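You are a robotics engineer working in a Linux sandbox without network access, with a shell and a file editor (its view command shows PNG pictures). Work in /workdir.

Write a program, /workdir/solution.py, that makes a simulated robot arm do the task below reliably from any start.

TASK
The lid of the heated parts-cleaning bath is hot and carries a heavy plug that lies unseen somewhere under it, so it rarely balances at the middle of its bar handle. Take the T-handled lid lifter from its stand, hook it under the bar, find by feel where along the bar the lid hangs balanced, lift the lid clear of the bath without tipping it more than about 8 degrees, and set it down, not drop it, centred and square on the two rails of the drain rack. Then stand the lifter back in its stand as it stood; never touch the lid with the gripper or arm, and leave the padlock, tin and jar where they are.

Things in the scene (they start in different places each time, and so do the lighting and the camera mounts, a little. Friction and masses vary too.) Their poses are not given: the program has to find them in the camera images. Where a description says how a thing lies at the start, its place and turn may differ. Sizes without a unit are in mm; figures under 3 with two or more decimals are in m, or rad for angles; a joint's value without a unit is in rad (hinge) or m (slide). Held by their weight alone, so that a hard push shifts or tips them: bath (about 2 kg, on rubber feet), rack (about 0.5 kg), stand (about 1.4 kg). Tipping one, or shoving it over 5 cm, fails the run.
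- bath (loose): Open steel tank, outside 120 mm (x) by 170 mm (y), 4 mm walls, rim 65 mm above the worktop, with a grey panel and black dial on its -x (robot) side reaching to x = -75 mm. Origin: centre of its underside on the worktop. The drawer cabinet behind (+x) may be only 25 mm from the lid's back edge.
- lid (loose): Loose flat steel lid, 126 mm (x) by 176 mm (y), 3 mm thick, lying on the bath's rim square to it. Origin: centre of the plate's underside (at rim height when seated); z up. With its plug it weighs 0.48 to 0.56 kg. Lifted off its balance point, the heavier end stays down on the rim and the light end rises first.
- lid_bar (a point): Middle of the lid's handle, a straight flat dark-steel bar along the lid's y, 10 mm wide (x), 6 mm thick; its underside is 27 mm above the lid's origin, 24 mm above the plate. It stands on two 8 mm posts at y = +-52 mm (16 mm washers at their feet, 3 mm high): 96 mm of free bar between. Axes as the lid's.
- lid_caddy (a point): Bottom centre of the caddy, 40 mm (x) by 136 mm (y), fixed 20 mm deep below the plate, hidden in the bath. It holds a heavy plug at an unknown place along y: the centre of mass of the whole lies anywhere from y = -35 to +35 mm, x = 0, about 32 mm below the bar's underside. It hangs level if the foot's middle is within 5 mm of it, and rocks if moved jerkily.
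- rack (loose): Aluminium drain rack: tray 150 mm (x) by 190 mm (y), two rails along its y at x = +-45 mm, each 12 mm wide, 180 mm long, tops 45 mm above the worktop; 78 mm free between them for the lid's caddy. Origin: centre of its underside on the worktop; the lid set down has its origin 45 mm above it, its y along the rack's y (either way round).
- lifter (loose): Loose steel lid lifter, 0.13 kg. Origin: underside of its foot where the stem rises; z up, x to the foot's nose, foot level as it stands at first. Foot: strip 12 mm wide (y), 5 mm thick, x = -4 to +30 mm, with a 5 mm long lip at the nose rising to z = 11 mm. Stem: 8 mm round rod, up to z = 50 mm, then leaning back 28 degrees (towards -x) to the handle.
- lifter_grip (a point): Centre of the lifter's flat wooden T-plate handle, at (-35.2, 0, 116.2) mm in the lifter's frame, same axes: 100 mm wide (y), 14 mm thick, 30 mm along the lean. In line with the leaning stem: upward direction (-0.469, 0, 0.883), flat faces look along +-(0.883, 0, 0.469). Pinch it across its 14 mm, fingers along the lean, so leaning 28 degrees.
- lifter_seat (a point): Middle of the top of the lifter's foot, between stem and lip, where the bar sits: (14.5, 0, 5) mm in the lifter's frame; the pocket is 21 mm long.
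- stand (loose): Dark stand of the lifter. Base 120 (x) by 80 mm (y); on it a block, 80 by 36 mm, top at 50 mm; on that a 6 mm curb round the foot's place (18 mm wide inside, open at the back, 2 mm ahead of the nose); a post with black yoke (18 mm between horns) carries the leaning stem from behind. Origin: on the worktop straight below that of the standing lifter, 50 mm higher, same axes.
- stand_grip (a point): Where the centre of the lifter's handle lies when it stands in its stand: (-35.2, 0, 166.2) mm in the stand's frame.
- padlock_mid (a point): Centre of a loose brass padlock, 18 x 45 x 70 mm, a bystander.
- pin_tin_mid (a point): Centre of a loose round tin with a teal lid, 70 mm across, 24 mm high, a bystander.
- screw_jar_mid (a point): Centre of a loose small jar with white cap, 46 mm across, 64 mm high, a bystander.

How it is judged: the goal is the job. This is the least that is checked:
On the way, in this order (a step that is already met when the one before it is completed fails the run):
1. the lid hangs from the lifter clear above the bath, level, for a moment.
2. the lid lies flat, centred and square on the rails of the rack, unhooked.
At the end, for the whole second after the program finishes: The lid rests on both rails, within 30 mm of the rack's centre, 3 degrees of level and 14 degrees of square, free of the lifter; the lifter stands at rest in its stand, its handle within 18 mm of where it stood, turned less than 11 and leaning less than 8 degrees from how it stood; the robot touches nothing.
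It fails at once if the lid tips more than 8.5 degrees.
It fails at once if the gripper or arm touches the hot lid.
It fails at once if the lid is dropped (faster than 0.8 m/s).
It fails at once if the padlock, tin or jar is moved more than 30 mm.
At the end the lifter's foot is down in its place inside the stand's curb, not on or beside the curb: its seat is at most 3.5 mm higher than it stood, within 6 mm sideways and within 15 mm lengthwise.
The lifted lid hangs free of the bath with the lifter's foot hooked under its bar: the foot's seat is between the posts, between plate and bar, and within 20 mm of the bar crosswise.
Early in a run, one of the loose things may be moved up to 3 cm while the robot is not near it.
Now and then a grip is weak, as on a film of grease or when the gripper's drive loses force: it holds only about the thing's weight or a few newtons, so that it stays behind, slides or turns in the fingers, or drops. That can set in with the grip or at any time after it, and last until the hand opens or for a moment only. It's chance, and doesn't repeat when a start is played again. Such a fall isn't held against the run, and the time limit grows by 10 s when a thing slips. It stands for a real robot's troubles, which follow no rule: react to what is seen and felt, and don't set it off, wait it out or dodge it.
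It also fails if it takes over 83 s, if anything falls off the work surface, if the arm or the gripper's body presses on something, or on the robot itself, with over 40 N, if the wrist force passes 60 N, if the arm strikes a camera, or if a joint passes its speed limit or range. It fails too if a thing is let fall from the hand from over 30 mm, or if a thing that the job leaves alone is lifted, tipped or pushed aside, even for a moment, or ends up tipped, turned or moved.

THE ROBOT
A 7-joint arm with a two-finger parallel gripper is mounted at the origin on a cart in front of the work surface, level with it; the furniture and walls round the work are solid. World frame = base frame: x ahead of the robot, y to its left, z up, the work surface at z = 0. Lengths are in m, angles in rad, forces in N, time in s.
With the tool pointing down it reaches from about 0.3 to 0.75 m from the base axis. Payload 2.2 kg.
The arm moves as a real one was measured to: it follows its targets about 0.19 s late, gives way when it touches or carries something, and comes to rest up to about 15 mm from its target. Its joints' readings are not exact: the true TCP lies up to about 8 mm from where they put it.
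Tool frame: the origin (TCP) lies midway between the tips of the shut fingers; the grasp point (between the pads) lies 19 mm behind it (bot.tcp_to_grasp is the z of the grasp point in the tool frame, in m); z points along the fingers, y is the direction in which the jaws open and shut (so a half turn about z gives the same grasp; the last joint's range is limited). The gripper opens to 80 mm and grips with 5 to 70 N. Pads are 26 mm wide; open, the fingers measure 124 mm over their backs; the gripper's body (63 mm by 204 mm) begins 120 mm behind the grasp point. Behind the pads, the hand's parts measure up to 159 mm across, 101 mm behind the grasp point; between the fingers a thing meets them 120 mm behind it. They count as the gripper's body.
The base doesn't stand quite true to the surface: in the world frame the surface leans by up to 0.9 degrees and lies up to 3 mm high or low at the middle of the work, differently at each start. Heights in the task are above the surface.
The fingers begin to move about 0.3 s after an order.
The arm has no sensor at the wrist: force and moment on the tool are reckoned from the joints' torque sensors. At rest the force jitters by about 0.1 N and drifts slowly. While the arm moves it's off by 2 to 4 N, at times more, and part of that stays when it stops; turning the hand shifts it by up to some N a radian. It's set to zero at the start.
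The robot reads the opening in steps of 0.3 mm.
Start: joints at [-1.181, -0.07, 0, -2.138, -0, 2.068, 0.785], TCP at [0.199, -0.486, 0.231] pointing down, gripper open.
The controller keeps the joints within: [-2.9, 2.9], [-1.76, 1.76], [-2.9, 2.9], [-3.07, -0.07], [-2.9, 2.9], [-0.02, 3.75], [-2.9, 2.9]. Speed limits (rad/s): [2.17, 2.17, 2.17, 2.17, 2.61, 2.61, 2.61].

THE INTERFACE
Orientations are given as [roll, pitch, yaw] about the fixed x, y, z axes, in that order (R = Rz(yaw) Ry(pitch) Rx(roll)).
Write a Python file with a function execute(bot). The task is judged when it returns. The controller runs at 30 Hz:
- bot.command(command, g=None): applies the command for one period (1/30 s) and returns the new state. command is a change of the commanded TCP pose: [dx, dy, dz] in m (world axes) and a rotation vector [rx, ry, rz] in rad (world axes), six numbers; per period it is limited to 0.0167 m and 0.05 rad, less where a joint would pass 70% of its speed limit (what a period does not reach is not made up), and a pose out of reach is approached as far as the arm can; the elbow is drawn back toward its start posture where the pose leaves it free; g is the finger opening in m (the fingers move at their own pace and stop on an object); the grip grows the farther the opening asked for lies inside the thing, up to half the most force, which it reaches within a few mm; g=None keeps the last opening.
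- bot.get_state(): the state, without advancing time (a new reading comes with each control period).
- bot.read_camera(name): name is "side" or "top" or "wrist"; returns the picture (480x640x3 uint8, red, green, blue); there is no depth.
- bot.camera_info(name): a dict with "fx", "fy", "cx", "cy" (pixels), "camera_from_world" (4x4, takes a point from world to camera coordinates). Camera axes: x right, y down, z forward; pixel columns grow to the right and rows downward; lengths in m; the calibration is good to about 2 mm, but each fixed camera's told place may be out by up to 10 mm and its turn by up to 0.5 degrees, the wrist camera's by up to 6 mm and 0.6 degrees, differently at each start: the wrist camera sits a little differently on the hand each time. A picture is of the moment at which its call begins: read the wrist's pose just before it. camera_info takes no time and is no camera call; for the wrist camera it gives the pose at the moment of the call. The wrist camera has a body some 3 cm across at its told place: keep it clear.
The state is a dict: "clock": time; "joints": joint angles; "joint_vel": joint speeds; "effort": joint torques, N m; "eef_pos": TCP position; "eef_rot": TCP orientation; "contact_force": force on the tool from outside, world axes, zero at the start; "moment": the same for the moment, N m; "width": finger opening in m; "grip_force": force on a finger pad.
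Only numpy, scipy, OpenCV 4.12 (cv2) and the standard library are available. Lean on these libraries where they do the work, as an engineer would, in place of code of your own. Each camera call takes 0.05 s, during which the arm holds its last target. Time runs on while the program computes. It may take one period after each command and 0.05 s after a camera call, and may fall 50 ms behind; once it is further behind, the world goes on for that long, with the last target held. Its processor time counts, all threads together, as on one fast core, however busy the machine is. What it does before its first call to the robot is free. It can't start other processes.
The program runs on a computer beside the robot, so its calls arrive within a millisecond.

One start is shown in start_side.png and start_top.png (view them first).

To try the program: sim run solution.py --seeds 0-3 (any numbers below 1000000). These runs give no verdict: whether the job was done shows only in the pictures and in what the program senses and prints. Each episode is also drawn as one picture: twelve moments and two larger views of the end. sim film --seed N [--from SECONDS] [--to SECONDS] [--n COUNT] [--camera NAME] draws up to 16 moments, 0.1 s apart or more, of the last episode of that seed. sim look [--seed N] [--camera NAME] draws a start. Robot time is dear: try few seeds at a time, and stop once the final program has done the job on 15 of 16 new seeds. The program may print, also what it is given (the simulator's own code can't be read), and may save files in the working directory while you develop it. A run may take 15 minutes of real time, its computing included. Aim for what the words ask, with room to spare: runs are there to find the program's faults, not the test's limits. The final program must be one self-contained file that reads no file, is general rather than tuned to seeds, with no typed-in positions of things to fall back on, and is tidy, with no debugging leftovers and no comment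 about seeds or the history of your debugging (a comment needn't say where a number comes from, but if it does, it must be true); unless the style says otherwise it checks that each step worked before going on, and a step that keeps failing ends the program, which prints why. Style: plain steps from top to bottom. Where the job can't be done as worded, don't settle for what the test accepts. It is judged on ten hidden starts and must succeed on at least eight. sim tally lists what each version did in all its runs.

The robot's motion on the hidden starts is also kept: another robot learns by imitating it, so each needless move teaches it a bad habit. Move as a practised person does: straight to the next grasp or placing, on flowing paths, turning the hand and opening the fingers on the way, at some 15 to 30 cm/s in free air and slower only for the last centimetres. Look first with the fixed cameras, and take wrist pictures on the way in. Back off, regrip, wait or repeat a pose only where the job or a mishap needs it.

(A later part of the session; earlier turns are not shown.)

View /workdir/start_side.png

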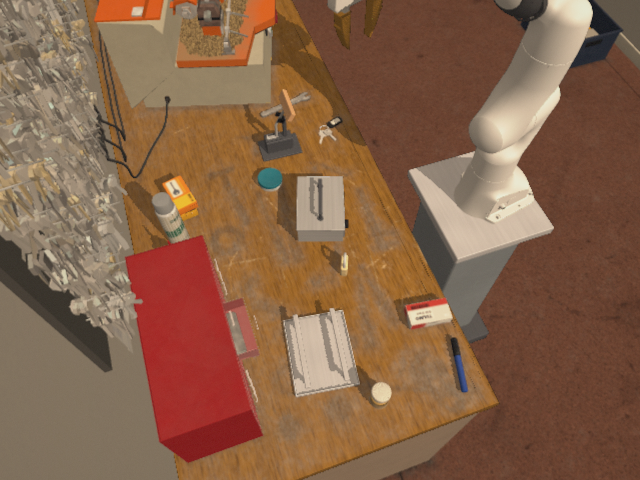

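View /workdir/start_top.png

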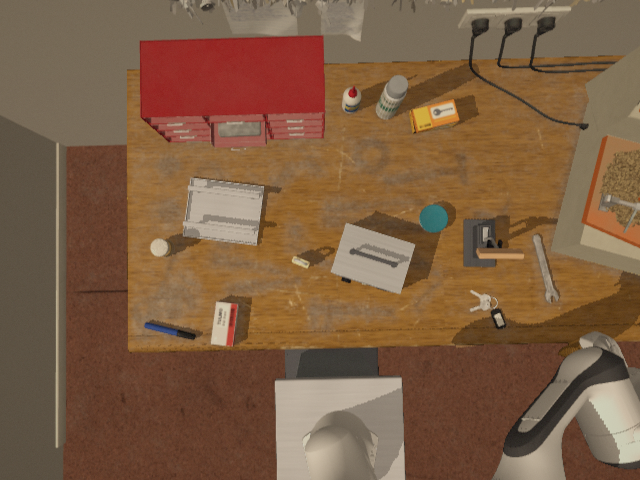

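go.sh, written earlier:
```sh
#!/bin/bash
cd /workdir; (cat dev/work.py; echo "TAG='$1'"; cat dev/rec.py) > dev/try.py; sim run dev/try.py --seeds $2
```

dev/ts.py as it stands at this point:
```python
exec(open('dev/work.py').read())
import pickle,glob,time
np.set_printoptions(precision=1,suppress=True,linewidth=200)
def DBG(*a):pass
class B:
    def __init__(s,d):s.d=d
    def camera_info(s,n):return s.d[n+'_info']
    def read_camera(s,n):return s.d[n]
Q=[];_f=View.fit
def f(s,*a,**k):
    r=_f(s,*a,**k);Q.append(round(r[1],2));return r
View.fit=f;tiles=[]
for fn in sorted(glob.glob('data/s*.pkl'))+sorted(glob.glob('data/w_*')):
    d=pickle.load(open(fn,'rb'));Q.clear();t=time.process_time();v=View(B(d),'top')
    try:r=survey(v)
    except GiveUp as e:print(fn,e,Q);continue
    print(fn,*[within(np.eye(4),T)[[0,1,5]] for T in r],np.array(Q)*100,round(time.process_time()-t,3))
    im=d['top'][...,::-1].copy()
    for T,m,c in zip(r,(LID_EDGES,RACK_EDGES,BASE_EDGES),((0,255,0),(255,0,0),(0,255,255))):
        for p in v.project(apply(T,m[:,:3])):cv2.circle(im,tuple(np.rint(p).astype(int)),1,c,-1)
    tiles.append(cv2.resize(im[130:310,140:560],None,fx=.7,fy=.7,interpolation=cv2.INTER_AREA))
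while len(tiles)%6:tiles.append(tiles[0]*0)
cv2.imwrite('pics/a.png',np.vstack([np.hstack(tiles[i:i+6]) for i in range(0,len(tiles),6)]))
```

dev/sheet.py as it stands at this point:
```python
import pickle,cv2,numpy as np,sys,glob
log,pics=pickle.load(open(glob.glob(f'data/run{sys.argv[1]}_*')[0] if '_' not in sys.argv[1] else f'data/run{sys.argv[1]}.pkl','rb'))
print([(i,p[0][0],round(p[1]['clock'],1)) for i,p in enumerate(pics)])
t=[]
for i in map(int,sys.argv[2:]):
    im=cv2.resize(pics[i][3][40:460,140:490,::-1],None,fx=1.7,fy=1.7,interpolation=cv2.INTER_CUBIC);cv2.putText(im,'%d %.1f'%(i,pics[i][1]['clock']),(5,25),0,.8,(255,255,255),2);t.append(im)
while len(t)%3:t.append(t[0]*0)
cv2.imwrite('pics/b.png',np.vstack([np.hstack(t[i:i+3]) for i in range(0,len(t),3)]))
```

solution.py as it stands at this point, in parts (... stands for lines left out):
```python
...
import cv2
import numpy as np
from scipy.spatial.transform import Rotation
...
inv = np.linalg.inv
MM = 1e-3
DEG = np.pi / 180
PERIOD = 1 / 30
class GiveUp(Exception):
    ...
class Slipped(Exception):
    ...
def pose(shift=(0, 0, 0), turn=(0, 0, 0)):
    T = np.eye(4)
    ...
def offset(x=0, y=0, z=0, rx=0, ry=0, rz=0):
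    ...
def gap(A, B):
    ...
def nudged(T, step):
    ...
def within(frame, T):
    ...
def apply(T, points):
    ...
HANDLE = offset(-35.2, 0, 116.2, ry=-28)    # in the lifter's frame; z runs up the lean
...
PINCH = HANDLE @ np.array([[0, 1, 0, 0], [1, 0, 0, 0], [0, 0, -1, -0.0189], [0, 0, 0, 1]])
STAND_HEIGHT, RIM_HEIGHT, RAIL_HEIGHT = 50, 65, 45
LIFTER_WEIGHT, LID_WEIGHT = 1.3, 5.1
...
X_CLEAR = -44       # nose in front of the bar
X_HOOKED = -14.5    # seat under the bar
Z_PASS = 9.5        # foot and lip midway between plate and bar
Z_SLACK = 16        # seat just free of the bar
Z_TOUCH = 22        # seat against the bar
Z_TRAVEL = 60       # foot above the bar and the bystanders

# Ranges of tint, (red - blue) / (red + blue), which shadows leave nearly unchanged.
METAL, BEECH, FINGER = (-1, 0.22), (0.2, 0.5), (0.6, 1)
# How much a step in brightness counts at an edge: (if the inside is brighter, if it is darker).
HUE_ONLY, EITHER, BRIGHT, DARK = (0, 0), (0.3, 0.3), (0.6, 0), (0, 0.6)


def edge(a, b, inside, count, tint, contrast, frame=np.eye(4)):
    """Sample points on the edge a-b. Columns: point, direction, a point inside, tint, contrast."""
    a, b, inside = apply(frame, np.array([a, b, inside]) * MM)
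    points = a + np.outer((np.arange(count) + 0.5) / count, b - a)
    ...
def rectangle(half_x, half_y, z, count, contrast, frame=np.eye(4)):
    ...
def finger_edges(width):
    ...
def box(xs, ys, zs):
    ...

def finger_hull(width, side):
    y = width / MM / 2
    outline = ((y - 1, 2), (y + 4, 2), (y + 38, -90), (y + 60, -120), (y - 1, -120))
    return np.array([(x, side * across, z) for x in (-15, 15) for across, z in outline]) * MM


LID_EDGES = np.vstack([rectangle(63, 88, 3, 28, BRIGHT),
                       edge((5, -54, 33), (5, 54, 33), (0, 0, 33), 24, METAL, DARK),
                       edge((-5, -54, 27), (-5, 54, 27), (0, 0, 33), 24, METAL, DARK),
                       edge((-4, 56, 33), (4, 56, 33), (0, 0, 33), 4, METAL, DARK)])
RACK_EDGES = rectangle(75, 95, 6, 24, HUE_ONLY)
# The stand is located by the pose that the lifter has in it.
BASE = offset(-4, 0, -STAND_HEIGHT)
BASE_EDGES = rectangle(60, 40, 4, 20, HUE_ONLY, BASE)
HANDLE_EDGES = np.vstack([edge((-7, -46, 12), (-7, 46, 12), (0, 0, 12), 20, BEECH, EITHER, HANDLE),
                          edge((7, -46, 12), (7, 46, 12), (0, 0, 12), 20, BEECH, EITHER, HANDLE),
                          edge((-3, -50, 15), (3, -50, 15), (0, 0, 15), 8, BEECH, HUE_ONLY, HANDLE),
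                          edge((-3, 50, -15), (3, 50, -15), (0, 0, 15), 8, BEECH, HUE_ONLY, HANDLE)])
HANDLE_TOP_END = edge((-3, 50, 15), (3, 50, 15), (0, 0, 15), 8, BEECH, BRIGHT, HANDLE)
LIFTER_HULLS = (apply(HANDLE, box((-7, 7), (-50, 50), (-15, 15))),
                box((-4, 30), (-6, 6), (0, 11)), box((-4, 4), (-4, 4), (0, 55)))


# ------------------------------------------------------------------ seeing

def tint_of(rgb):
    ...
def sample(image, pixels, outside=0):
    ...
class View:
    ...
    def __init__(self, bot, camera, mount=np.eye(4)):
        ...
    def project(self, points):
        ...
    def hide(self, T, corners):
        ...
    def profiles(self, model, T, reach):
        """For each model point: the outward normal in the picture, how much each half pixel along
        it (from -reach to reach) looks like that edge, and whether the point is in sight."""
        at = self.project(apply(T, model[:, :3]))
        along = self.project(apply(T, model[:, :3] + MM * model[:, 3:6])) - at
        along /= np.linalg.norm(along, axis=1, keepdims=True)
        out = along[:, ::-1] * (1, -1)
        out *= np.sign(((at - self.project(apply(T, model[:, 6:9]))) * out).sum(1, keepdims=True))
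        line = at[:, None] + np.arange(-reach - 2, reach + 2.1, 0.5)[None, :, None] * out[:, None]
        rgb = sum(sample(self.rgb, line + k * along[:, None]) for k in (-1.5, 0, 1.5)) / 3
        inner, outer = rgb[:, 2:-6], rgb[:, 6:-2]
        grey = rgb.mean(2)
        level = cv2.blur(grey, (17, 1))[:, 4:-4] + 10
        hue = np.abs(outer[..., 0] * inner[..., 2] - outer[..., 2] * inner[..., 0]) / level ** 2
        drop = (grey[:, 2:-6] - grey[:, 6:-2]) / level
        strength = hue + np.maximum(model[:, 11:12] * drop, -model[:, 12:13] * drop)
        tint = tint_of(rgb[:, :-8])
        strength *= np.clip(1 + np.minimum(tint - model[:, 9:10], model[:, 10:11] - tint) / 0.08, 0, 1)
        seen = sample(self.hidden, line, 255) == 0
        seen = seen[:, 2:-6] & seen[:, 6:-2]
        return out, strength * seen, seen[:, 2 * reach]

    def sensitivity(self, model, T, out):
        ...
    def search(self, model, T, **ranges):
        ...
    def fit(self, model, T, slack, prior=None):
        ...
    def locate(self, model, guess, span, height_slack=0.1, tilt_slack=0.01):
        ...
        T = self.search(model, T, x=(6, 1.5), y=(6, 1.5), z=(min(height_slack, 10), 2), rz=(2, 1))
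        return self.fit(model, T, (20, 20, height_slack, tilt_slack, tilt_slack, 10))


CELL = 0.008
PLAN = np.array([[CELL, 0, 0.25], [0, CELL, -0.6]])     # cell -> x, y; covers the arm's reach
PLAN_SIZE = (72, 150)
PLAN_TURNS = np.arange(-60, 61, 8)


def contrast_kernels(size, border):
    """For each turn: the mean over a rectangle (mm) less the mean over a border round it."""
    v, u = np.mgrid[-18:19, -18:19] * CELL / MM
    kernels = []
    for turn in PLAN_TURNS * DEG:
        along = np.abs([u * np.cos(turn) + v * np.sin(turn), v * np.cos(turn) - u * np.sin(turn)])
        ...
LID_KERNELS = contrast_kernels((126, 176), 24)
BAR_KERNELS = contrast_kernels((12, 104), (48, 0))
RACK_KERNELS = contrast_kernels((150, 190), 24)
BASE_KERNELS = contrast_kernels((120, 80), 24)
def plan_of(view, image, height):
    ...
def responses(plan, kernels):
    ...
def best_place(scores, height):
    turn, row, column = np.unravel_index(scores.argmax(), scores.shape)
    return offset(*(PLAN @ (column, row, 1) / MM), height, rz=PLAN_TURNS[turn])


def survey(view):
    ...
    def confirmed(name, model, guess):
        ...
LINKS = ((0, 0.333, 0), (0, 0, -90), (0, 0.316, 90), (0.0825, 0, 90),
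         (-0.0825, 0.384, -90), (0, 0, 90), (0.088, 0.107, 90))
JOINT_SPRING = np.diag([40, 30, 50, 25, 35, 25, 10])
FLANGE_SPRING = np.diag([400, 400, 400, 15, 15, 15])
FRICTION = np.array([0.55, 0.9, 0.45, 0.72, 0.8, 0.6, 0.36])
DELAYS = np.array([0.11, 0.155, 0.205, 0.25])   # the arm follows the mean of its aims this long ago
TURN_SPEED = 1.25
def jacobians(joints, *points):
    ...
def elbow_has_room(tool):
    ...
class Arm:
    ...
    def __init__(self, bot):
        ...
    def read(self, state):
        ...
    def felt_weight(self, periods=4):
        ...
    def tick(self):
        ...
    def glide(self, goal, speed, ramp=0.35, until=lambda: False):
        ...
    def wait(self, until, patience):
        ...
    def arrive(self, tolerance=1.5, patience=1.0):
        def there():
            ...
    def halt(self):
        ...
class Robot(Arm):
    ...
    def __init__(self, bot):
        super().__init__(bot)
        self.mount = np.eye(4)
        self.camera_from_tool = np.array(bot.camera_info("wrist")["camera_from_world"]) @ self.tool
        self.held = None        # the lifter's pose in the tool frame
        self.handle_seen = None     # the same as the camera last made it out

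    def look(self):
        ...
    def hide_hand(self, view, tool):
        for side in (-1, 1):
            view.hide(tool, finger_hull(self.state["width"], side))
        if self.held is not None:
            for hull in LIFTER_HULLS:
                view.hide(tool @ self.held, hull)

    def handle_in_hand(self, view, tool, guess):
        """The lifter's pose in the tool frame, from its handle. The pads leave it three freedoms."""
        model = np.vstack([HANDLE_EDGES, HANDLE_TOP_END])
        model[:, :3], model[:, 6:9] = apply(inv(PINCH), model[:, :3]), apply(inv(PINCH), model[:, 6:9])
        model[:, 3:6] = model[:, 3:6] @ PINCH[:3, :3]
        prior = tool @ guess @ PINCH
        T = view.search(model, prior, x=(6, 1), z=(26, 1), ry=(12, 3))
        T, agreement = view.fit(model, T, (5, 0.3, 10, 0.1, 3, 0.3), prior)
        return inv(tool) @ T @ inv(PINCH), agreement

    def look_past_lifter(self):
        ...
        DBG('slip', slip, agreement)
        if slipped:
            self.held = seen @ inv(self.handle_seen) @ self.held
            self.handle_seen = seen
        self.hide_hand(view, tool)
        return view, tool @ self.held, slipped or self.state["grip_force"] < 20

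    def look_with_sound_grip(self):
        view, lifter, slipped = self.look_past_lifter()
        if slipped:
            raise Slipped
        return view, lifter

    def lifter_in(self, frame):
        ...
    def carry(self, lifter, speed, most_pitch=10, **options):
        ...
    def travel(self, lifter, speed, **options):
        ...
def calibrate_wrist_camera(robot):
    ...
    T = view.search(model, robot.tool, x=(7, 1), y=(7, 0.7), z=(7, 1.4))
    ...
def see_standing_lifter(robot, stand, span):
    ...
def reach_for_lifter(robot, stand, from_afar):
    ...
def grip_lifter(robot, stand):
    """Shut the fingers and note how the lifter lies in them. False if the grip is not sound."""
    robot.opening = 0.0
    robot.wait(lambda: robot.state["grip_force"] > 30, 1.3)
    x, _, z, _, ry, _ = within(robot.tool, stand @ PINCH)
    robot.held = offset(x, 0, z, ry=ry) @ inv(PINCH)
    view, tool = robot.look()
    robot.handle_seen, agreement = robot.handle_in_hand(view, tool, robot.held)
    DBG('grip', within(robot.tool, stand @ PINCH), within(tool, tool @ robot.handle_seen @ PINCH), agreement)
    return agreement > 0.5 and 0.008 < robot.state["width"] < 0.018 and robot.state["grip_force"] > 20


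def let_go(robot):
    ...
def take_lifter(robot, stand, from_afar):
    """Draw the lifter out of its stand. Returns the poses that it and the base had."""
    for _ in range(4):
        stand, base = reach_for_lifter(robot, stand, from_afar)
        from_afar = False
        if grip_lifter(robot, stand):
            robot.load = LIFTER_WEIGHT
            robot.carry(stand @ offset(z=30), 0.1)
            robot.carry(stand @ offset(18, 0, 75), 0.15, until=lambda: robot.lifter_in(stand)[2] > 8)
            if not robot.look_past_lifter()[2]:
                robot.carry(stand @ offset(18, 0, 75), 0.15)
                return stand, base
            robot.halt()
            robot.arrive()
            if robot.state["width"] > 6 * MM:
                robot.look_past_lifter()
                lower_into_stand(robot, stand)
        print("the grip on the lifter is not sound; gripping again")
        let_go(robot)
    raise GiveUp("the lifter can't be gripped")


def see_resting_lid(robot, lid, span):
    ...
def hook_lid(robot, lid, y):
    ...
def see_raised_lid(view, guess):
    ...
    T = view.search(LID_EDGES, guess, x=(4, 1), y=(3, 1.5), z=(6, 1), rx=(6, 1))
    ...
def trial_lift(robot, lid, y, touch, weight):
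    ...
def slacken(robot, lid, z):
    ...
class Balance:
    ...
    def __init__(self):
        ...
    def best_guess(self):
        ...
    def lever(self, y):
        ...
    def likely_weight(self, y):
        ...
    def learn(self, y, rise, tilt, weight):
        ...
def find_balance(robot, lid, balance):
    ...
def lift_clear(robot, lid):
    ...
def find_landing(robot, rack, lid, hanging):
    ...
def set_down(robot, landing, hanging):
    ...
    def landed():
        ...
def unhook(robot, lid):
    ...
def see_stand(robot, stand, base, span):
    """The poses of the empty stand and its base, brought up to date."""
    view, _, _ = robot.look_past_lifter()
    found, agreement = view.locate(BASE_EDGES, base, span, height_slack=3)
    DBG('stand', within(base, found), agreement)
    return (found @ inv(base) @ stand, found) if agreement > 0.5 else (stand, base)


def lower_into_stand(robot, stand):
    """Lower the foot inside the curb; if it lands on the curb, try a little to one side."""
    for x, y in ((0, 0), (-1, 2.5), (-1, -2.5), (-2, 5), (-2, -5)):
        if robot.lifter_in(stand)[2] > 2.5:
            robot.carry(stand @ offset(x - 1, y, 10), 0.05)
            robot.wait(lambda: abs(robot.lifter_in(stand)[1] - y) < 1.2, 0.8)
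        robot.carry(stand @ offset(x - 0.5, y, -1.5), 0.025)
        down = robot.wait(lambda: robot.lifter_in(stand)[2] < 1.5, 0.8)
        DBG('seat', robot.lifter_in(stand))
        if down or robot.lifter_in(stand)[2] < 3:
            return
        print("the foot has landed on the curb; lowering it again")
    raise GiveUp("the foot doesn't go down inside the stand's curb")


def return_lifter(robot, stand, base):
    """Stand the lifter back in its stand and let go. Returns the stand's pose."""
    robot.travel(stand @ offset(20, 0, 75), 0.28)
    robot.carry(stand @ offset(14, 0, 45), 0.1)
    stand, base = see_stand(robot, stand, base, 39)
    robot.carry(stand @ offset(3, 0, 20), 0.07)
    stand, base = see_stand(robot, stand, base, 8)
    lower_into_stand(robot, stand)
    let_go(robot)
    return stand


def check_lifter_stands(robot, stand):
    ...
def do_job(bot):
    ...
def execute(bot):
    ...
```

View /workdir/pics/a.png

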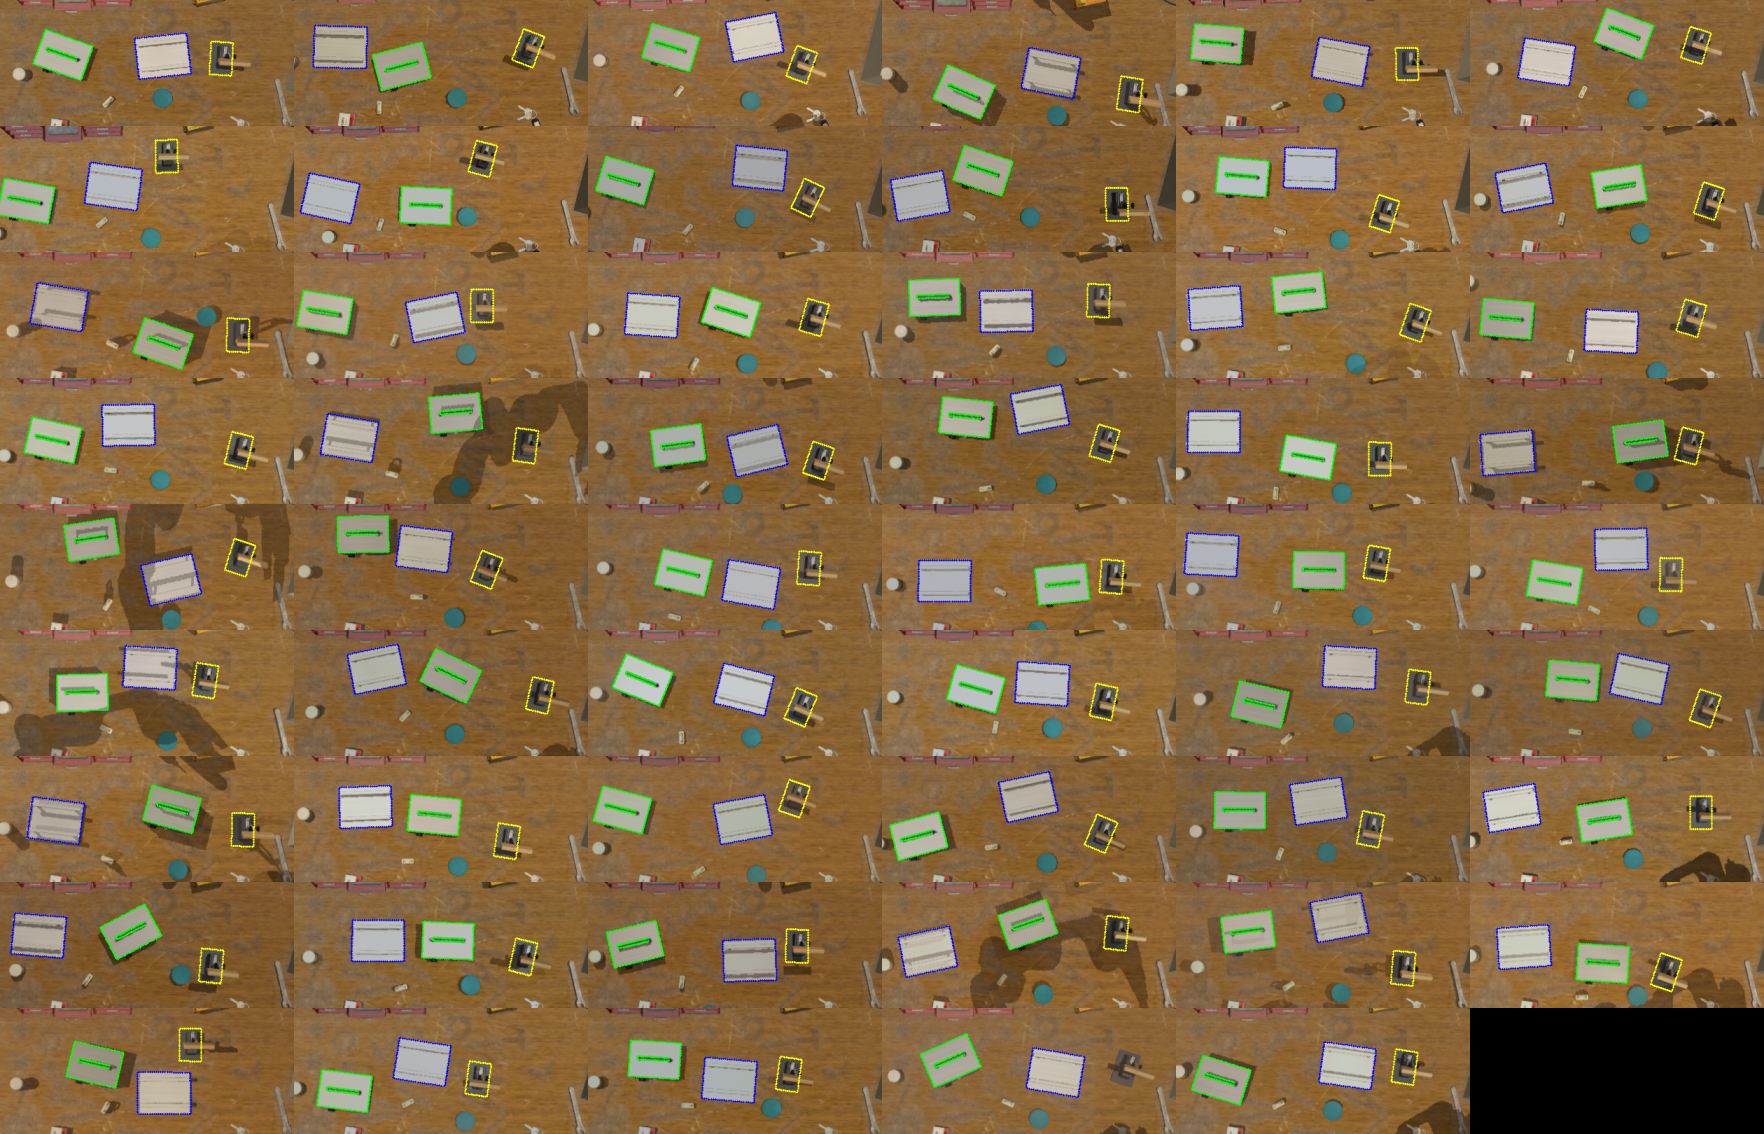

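```bash
cd /workdir; python3 - <<'E'
s=open('dev/work.py').read()
s=s.replace('''PLAN_TURNS = np.arange(-60, 61, 8)
''','''PLAN_TURNS = np.arange(-60, 61, 8)
IN_REACH = np.hypot(*np.tensordot(PLAN, [*np.indices(PLAN_SIZE[::-1])[::-1], np.ones(PLAN_SIZE[::-1])], 1)) < 0.8
''').replace("np.unravel_index(scores.argmax(), scores.shape)","np.unravel_index((scores * IN_REACH).argmax(), scores.shape)")
s=s.replace("offset(18, 0, 75)","offset(24, 0, 88)").replace("offset(20, 0, 75)","offset(24, 0, 88)")
open('dev/work.py','w').write(s)
t=open('dev/ts.py').read()
t=t.replace("    im=d['top']","    print('   tint',[round(float(np.median(tint_of(sample(v.rgb,v.project(apply(T,P*MM))[None])))),2) for T,P in zip(r,(np.array([[40,0,3],[-40,0,3.]]),np.array([[0,0,3],[0,40,3.]]),np.array([[40,30,-44],[-40,30,-44],[0,30,-44.]])))])\n    im=d['top']")
open('dev/ts.py','w').write(t)
E
python3 dev/ts.py > /tmp/o; grep -A1 t138 /tmp/o; grep tint /tmp/o | sort -k4 | tail -8;  dev/go.sh 1 0
```

```text
data/w_t138.pkl [587.6 238.8  23.8] [ 551.3 -133.5  -10. ] [ 570.5 -389.7  -18.4] [85. 94. 95.] 0.326
   tint [0.05, 0.05, 0.1]
   tint [0.08, 0.03, 0.09]
   tint [0.09, 0.09, 0.09]
   tint [0.08, 0.01, 0.11]
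   tint [0.05, 0.01, 0.14]
   tint [0.04, -0.01, 0.1]
   tint [0.05, 0.05, 0.1]
   tint [0.07, 0.04, 0.1]
   tint [0.09, 0.09, 0.1]
seed 0: ran (18.33 s, 0.27 s of it while the program computed)
  peaks (forces smoothed over 0.04 s; joint_speed as a share of its limit): {'wrist_N': 24.94, 'joint_speed': 0.53}
  printed:
    0.2 p0 survey [579.1 258.   65.    0.   -0.  -19.4] [582.  -95.1   0.   -0.   -0.    6.1] [ 576.8 -307.6   50.     0.     0.    -3.9]
    0.3 p1 mount [-3.1  1.5 -2.5  0.4  0.  -0.3] 0.96
    2.9 p2 standing [ 579.4 -311.8   50.6    0.     0.    -2. ] 0.96 [-1.8 -1.7  2.8 -0.  -0.  -0.7] 1.0
    3.3 p3 standing [ 579.9 -311.2   50.7    0.     0.    -2.1] 0.91 [-1.7 -1.6  3.1  0.  -0.  -0.6] 0.96
    4.2 p4 standing [ 579.9 -310.6   51.2    0.     0.    -2.3] 0.89 [-1.2 -1.2  2.8 -0.   0.  -0.4] 0.92
    4.9 p5 grip [ 0.7 -0.8 -0.5  0.  -0.1  0. ] [-0.4  0.3  1.   0.  -7.1 -0.5] 0.64
    5.4 p6 slip [ 0.6 -0.1 -1.1 -0.   6.   0.1] 0.67
    5.9 p7 slip [ 0.2  0.2 -0.3  0.   0.3 -0.3] 0.64
    7.9 p7 seat [ 3.  -1.   6.6 -0.2 -0.7 -0.1]
    the foot has landed on the curb; lowering it again
    9.8 p7 seat [ 0.9  1.4  5.7 -0.2 -0.5 -0.1]
    the foot has landed on the curb; lowering it again
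    12.2 p7 seat [ 1.3 -2.4  5.5 -0.2 -0.5  0. ]
    the foot has landed on the curb; lowering it again
    14.5 p7 seat [-1.2  4.   4.7 -0.2 -0.4 -0. ]
    the foot has landed on the curb; lowering it again
    16.9 p7 seat [-0.  -6.2  5.  -0.2 -0.5 -0.1]
    the foot has landed on the curb; lowering it again
    stopped: the foot doesn't go down inside the stand's curb
    saved /workdir/data/run1_8520.pkl t=17.0 q4min -2.51
seed 0 drawn, picture: /workdir/pics/film_15_0.png
1 run
```

```bash
cd /workdir; cat > dev/sheet.py <<'E'
import pickle,cv2,numpy as np,sys,glob
def load(r): return pickle.load(open(glob.glob(f'data/run{r}_*')[0] if '_' not in r else f'data/run{r}.pkl','rb'))
def tile(p,i,box=(140,40,490,460),z=1.7):
    if p[0]=='top':box=(130,20,480,440)
    im=cv2.resize(p[3][...,::-1],None,fx=z,fy=z,interpolation=cv2.INTER_CUBIC)
    for at,h,*_ in (p[4] if len(p)>4 else []):
        for a,hh in zip(at,h):cv2.circle(im,tuple(np.rint(((a+.5)*z-.5)*16).astype(int)),18,(0,0,255) if hh else (0,255,0),-1,cv2.LINE_AA,4)
    im=im[int(box[1]*z):int(box[1]*z)+int((box[3]-box[1])*z),int(box[0]*z):int(box[0]*z)+int((box[2]-box[0])*z)].copy();cv2.putText(im,'%s %.1f'%(i,p[1]['clock']),(5,25),0,.8,(255,255,255),2);return im
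if __name__=='__main__':
    t=[]
    for a in sys.argv[1:]:
        r,ii=a.split(':');log,pics=load(r);t+=[tile(pics[int(i)],r+':'+i) for i in ii.split(',')]
    while len(t)%3:t.append(t[0]*0)
    cv2.imwrite('pics/b.png',np.vstack([np.hstack(t[i:i+3]) for i in range(0,len(t),3)]))
E
python3 - <<'E'
import sys;sys.path.insert(0,'dev')
from sheet import *
log,pics=load('1');cv2.imwrite('pics/b.png',np.vstack([np.hstack([tile(pics[i],i,b,6) for i in (5,6,7)]) for b in((280,170,380,260),(280,400,380,470))]))
E
```

View /workdir/pics/b.png

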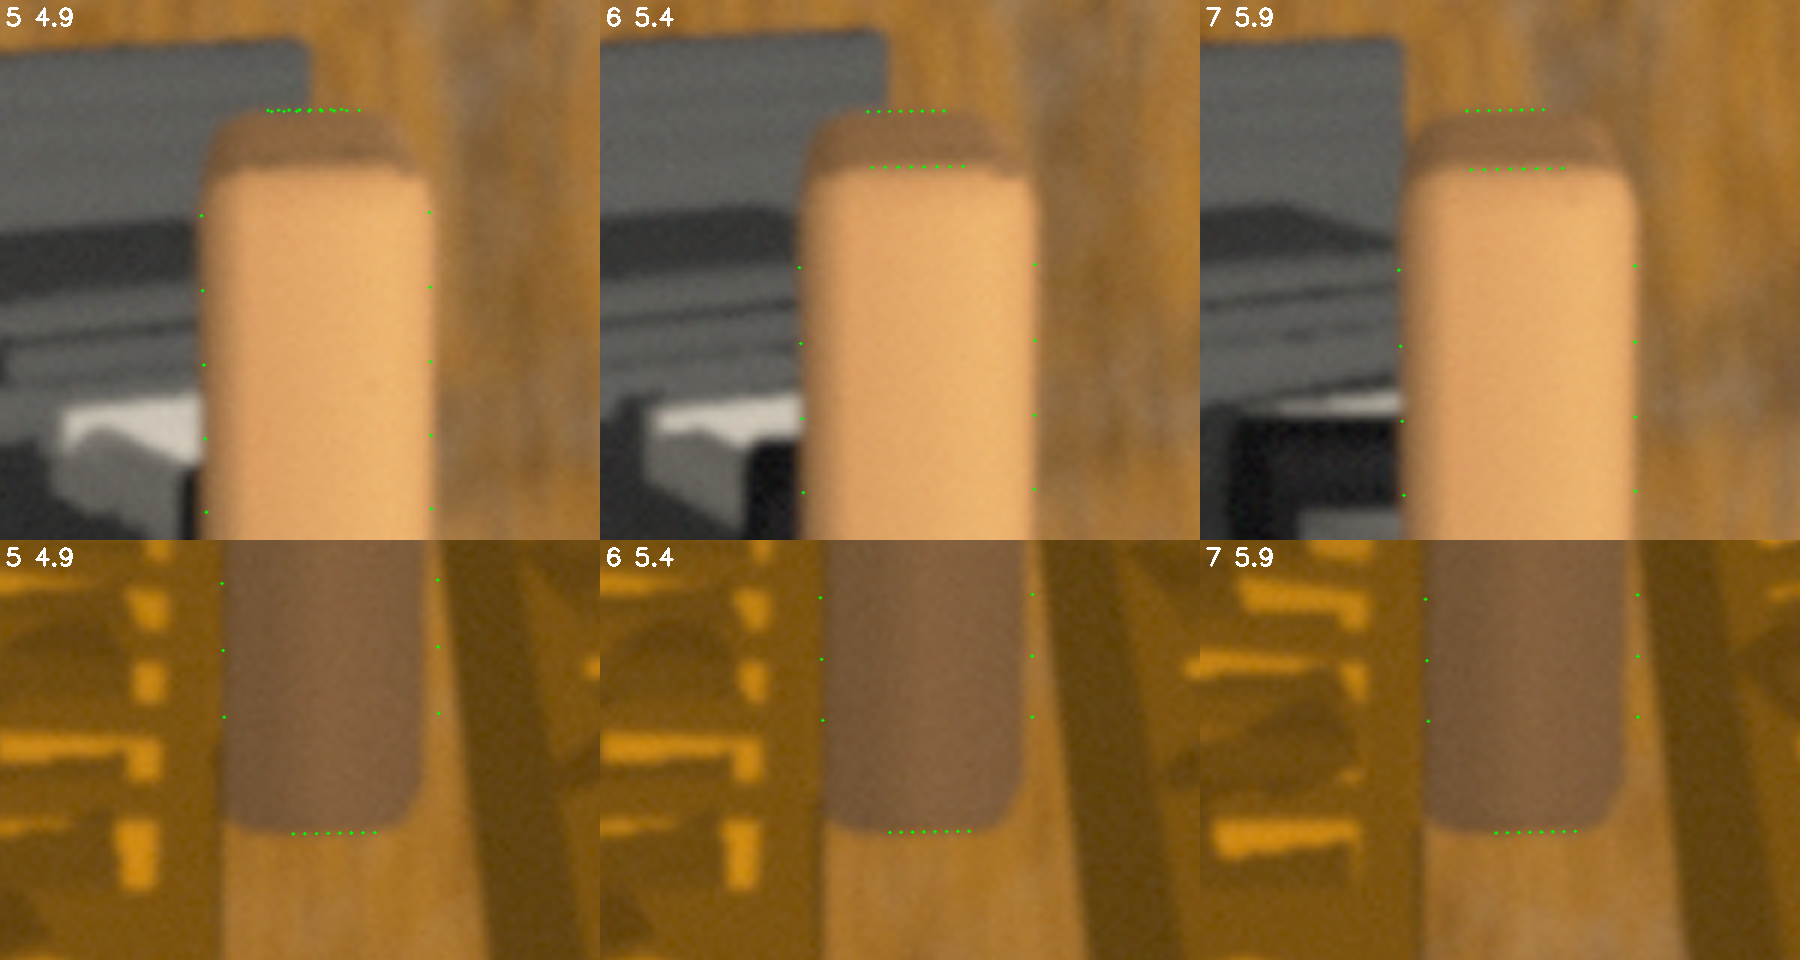

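```bash
cd /workdir; python3 - <<'E'
s=open('dev/work.py').read()
def rep(a,b):
    global s
    assert s.count(a)==1,a
    s=s.replace(a,b)
rep('''# How much a step in brightness counts at an edge: (if the inside is brighter, if it is darker).
HUE_ONLY, EITHER, BRIGHT, DARK = (0, 0), (0.3, 0.3), (0.6, 0), (0, 0.6)''','''# What marks an edge, as weights of: a change of hue, a brighter inside, a darker inside.
HUE, ANY, HUE_OR_BRIGHT, BRIGHT, DARK = (1, 0, 0), (1, 0.3, 0.3), (1, 0.6, 0), (0, 0.6, 0), (0, 0, 0.6)''')
s=s.replace('HUE_ONLY','HUE').replace('EITHER','ANY').replace('28, BRIGHT)','28, HUE_OR_BRIGHT)')
rep("strength = hue + np.maximum(model[:, 11:12] * drop, -model[:, 12:13] * drop)","strength = model[:, 11:12] * hue + np.maximum(model[:, 12:13] * drop, -model[:, 13:14] * drop)")
rep("HANDLE_TOP_END = edge((-3, 50, 15), (3, 50, 15), (0, 0, 15), 8, BEECH, BRIGHT, HANDLE)\n",
'''# The ends of the handle in the frame of a tool that pinches it: they show any slip.
HANDLE_ENDS = np.vstack([edge((-3, y, z), (3, y, z), (0, 0, 15), 8, BEECH, contrast, inv(PINCH) @ HANDLE)
                         for y, z, contrast in ((-50, 15, HUE), (50, -15, HUE), (50, 15, BRIGHT))])
''')
a=s.index("    def handle_in_hand");b=s.index("    def look_with_sound")
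s=s[:a]+'''    def follow_slip(self, view, tool):
        """Bring the lifter's pose in the hand up to date; True if it has slipped. Of the three
        readings, unmoved, slid down and turned, the plainer stands unless more edges back the other."""
        before = tool @ self.handle_seen
        best, support = view.fit(HANDLE_ENDS, before, (0.3, 0.01, 0.5, 0.01, 0.3, 0.01))
        support += 0.2
        for handicap, ranges in ((0, dict(z=(26, 0.5))), (0.2, dict(x=(8, 1), z=(20, 1), ry=(16, 2)))):
            if support < 0.95 - handicap:
                T, agreement = view.fit(HANDLE_ENDS, view.search(HANDLE_ENDS, before, **ranges), PINCH_SLACK)
                if agreement - handicap > support:
                    best, support = T, agreement - handicap
        slip = within(before, best)
        DBG('slip', slip[[0, 2, 4]], support)
        if np.linalg.norm(slip[[0, 2, 4]]) < 2:
            return False
        seen = inv(tool) @ best
        self.held = seen @ inv(self.handle_seen) @ self.held
        self.handle_seen = seen
        return True

    def look_past_lifter(self):
        """A wrist picture with hand and lifter masked, the lifter's pose, and whether it slipped."""
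        if self.state["width"] < 6 * MM:
            raise GiveUp("the lifter has fallen out of the hand")
        view, tool = self.look()
        slipped = self.follow_slip(view, tool)
        self.hide_hand(view, tool)
        return view, tool @ self.held, slipped or self.state["grip_force"] < 20

'''+s[b:]
rep("LIFTER_HULLS =","PINCH_SLACK = (1, 0.01, 2, 0.01, 1, 0.01)   # the pads leave the handle three freedoms\nLIFTER_HULLS =")
rep("# the same as the camera last made it out","# where the camera last made out HANDLE_ENDS, in the tool frame")
rep('''    robot.handle_seen, agreement = robot.handle_in_hand(view, tool, robot.held)
    DBG('grip', within(robot.tool, stand @ PINCH), within(tool, tool @ robot.handle_seen @ PINCH), agreement)
    return agreement > 0.5 and''','''    seen, agreement = view.fit(HANDLE_ENDS, tool @ robot.held @ PINCH, PINCH_SLACK)
    robot.handle_seen = inv(tool) @ seen
    DBG('grip', within(robot.tool, stand @ PINCH), within(tool, seen), agreement)
    return agreement > 0.25 and''')
a=s.index("def lower_into_stand");b=s.index("def return_lifter")
s=s[:a]+'''def lower_into_stand(robot, stand):
    """Lower the foot inside the curb; if it lands on the curb, try a little to one side."""
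    for x, y in ((0, 0), (-1, 3), (-1, -3), (-2, 6), (-2, -6)):
        if robot.lifter_in(stand)[2] < 2.5:
            return
        robot.carry(stand @ offset(x - 1, y, 11), 0.05)
        robot.wait(lambda: abs(robot.lifter_in(stand)[1] - y) < 1.2 and robot.lifter_in(stand)[2] > 8, 1.2)
        integral, hanging = robot.integral.copy(), robot.felt_weight()
        robot.carry(stand @ offset(x - 0.5, y, -1), 0.025)
        robot.wait(lambda: robot.lifter_in(stand)[2] < 1 or robot.felt_weight(2) < hanging - 6, 1)
        robot.integral = integral       # don't go on pressing
        DBG('seat', robot.lifter_in(stand), robot.felt_weight(2) - hanging)
        if robot.lifter_in(stand)[2] < 3:
            return
        print("the foot has landed on the curb; lowering it again")
    raise GiveUp("the foot doesn't go down inside the stand's curb")


'''+s[b:]
open('dev/work.py','w').write(s)
E
cat > dev/off.py <<'E'
exec(open('dev/work.py').read())
import pickle,glob,time,sys
from sheet import load
np.set_printoptions(precision=1,suppress=True,linewidth=200)
def DBG(*a):print('   ',*[round(float(x),2) if isinstance(x,(float,np.floating)) else x for x in a])
class B:
    def __init__(s,pics):s.pics=pics;s.i=1
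    def camera_info(s,n):return s.pics[s.i][2]
    def read_camera(s,n):return s.pics[s.i][3]
    def get_state(s):return s.pics[s.i][1]
def setup(r):
    log,pics=load(r);b=B(pics);R=Robot(b);calibrate_wrist_camera(R)
    def at(i):b.i=i;R.read(b.get_state())
    return log,pics,R,at
E
cat > dev/o1.py <<'E'
exec(open('dev/off.py').read())
log,pics,R,at=setup('0');at(5);R.held=inv(PINCH);v,tool=R.look();seen,a=v.fit(HANDLE_ENDS,tool,PINCH_SLACK);R.handle_seen=inv(tool)@seen;print(within(tool,seen),a)
lid=offset(576,260,75,rz=-18)
for i in range(8,23):
    if pics[i][0]!='wrist':continue
    at(i);print(i);t=time.process_time();v,l,s=R.look_past_lifter()
    if i in(9,10,11,12,14,18,22):lid=see_resting_lid(R,lid,45 if i==9 else 8)
    elif i>12: r=see_raised_lid(v,lid@offset(z=3));print(within(lid,r),within(lid,l))
    print('     cpu',time.process_time()-t)
E
python3 dev/o1.py
```

```text
    mount [-3.3  1.6 -2.1  0.4 -0.  -0.4] 0.99
[ 1.2  0.   0.4  0.  -0.8 -0. ] 0.9583333333333334
8
    slip [-0.   0.1 -0.2] 1.12
     cpu 0.01808737700000007
9
    slip [-0.4  0.8 -0.4] 1.2
    slip [-0.4  0.8 -0.4] 1.2
    lid [575.3 259.   74.   -0.5  -0.7 -18.1] 0.74
     cpu 1.0789815170000003
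10
    slip [-0.3  0.1 -0.3] 1.2
    slip [-0.3  0.1 -0.3] 1.2
    lid [578.  260.   72.4  -0.2  -1.6 -18.2] 0.91
     cpu 0.22181490399999948
11
    slip [-0.3  0.4 -0.3] 1.2
    slip [-0.3  0.4 -0.3] 1.2
    lid [578.  260.5  72.6  -0.1  -1.6 -18.2] 0.85
     cpu 0.17775902600000038
12
    slip [-0.2  0.1 -0.1] 0.87
    slip [-0.2  0.1 -0.1] 0.87
    lid [577.5 260.1  73.   -0.2  -1.7 -18.2] 0.9
     cpu 0.3327673469999999
14
    slip [-0.3  0.3 -0.1] 0.95
    slip [-0.3  0.3 -0.1] 0.95
    lid [577.6 260.2  73.3  -0.3  -1.7 -18.2] 0.89
     cpu 0.22418749699999996
15
    slip [-0.3  0.3 -0.2] 0.91
    raised [-1.6  0.  -1.6 -0.3  0.1 -0.3] 0.9
[-1.6  0.   1.4 -0.3  0.1 -0.3] [-16.7  -1.   23.6   0.2   1.5   0.1]
     cpu 2.1212265080000003
16
    slip [-0.3  0.1 -0.4] 0.87
    raised [ 0.5  0.1  3.5 -4.1  0.1  0.6] 0.85
[ 0.5  0.1  6.5 -4.1  0.1  0.6] [-14.6   0.8  29.    0.3   1.2   0.1]
     cpu 0.11581378099999995
18
    slip [-0.3  0.  -0.3] 0.91
    slip [-0.3  0.  -0.3] 0.91
    lid [574.7 258.8  73.6  -0.1  -1.8 -19.1] 0.93
     cpu 0.16982453900000039
19
    slip [-0.3  0.  -0.3] 0.87
    raised [-1.  -0.3 -2.9 -0.  -0.  -0. ] 0.93
[-1.  -0.3  0.1 -0.  -0.  -0. ] [-15.   20.8  22.8  -0.    1.4   0.9]
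     cpu 0.14592447199999992
20
    slip [-0.3  0.1 -0.2] 0.87
    raised [-1.   1.4  1.5  3.4 -0.   0. ] 0.93
[-1.   1.4  4.5  3.4 -0.   0. ] [-14.4  20.9  28.7   0.1   1.3   1. ]
     cpu 0.21968575399999946
22
    slip [-0.4  0.2 -0.4] 0.95
    slip [-0.4  0.2 -0.4] 0.95
    lid [572.2 259.1  73.7  -0.1  -1.7 -18.8] 0.93
     cpu 0.14819715299999991
```

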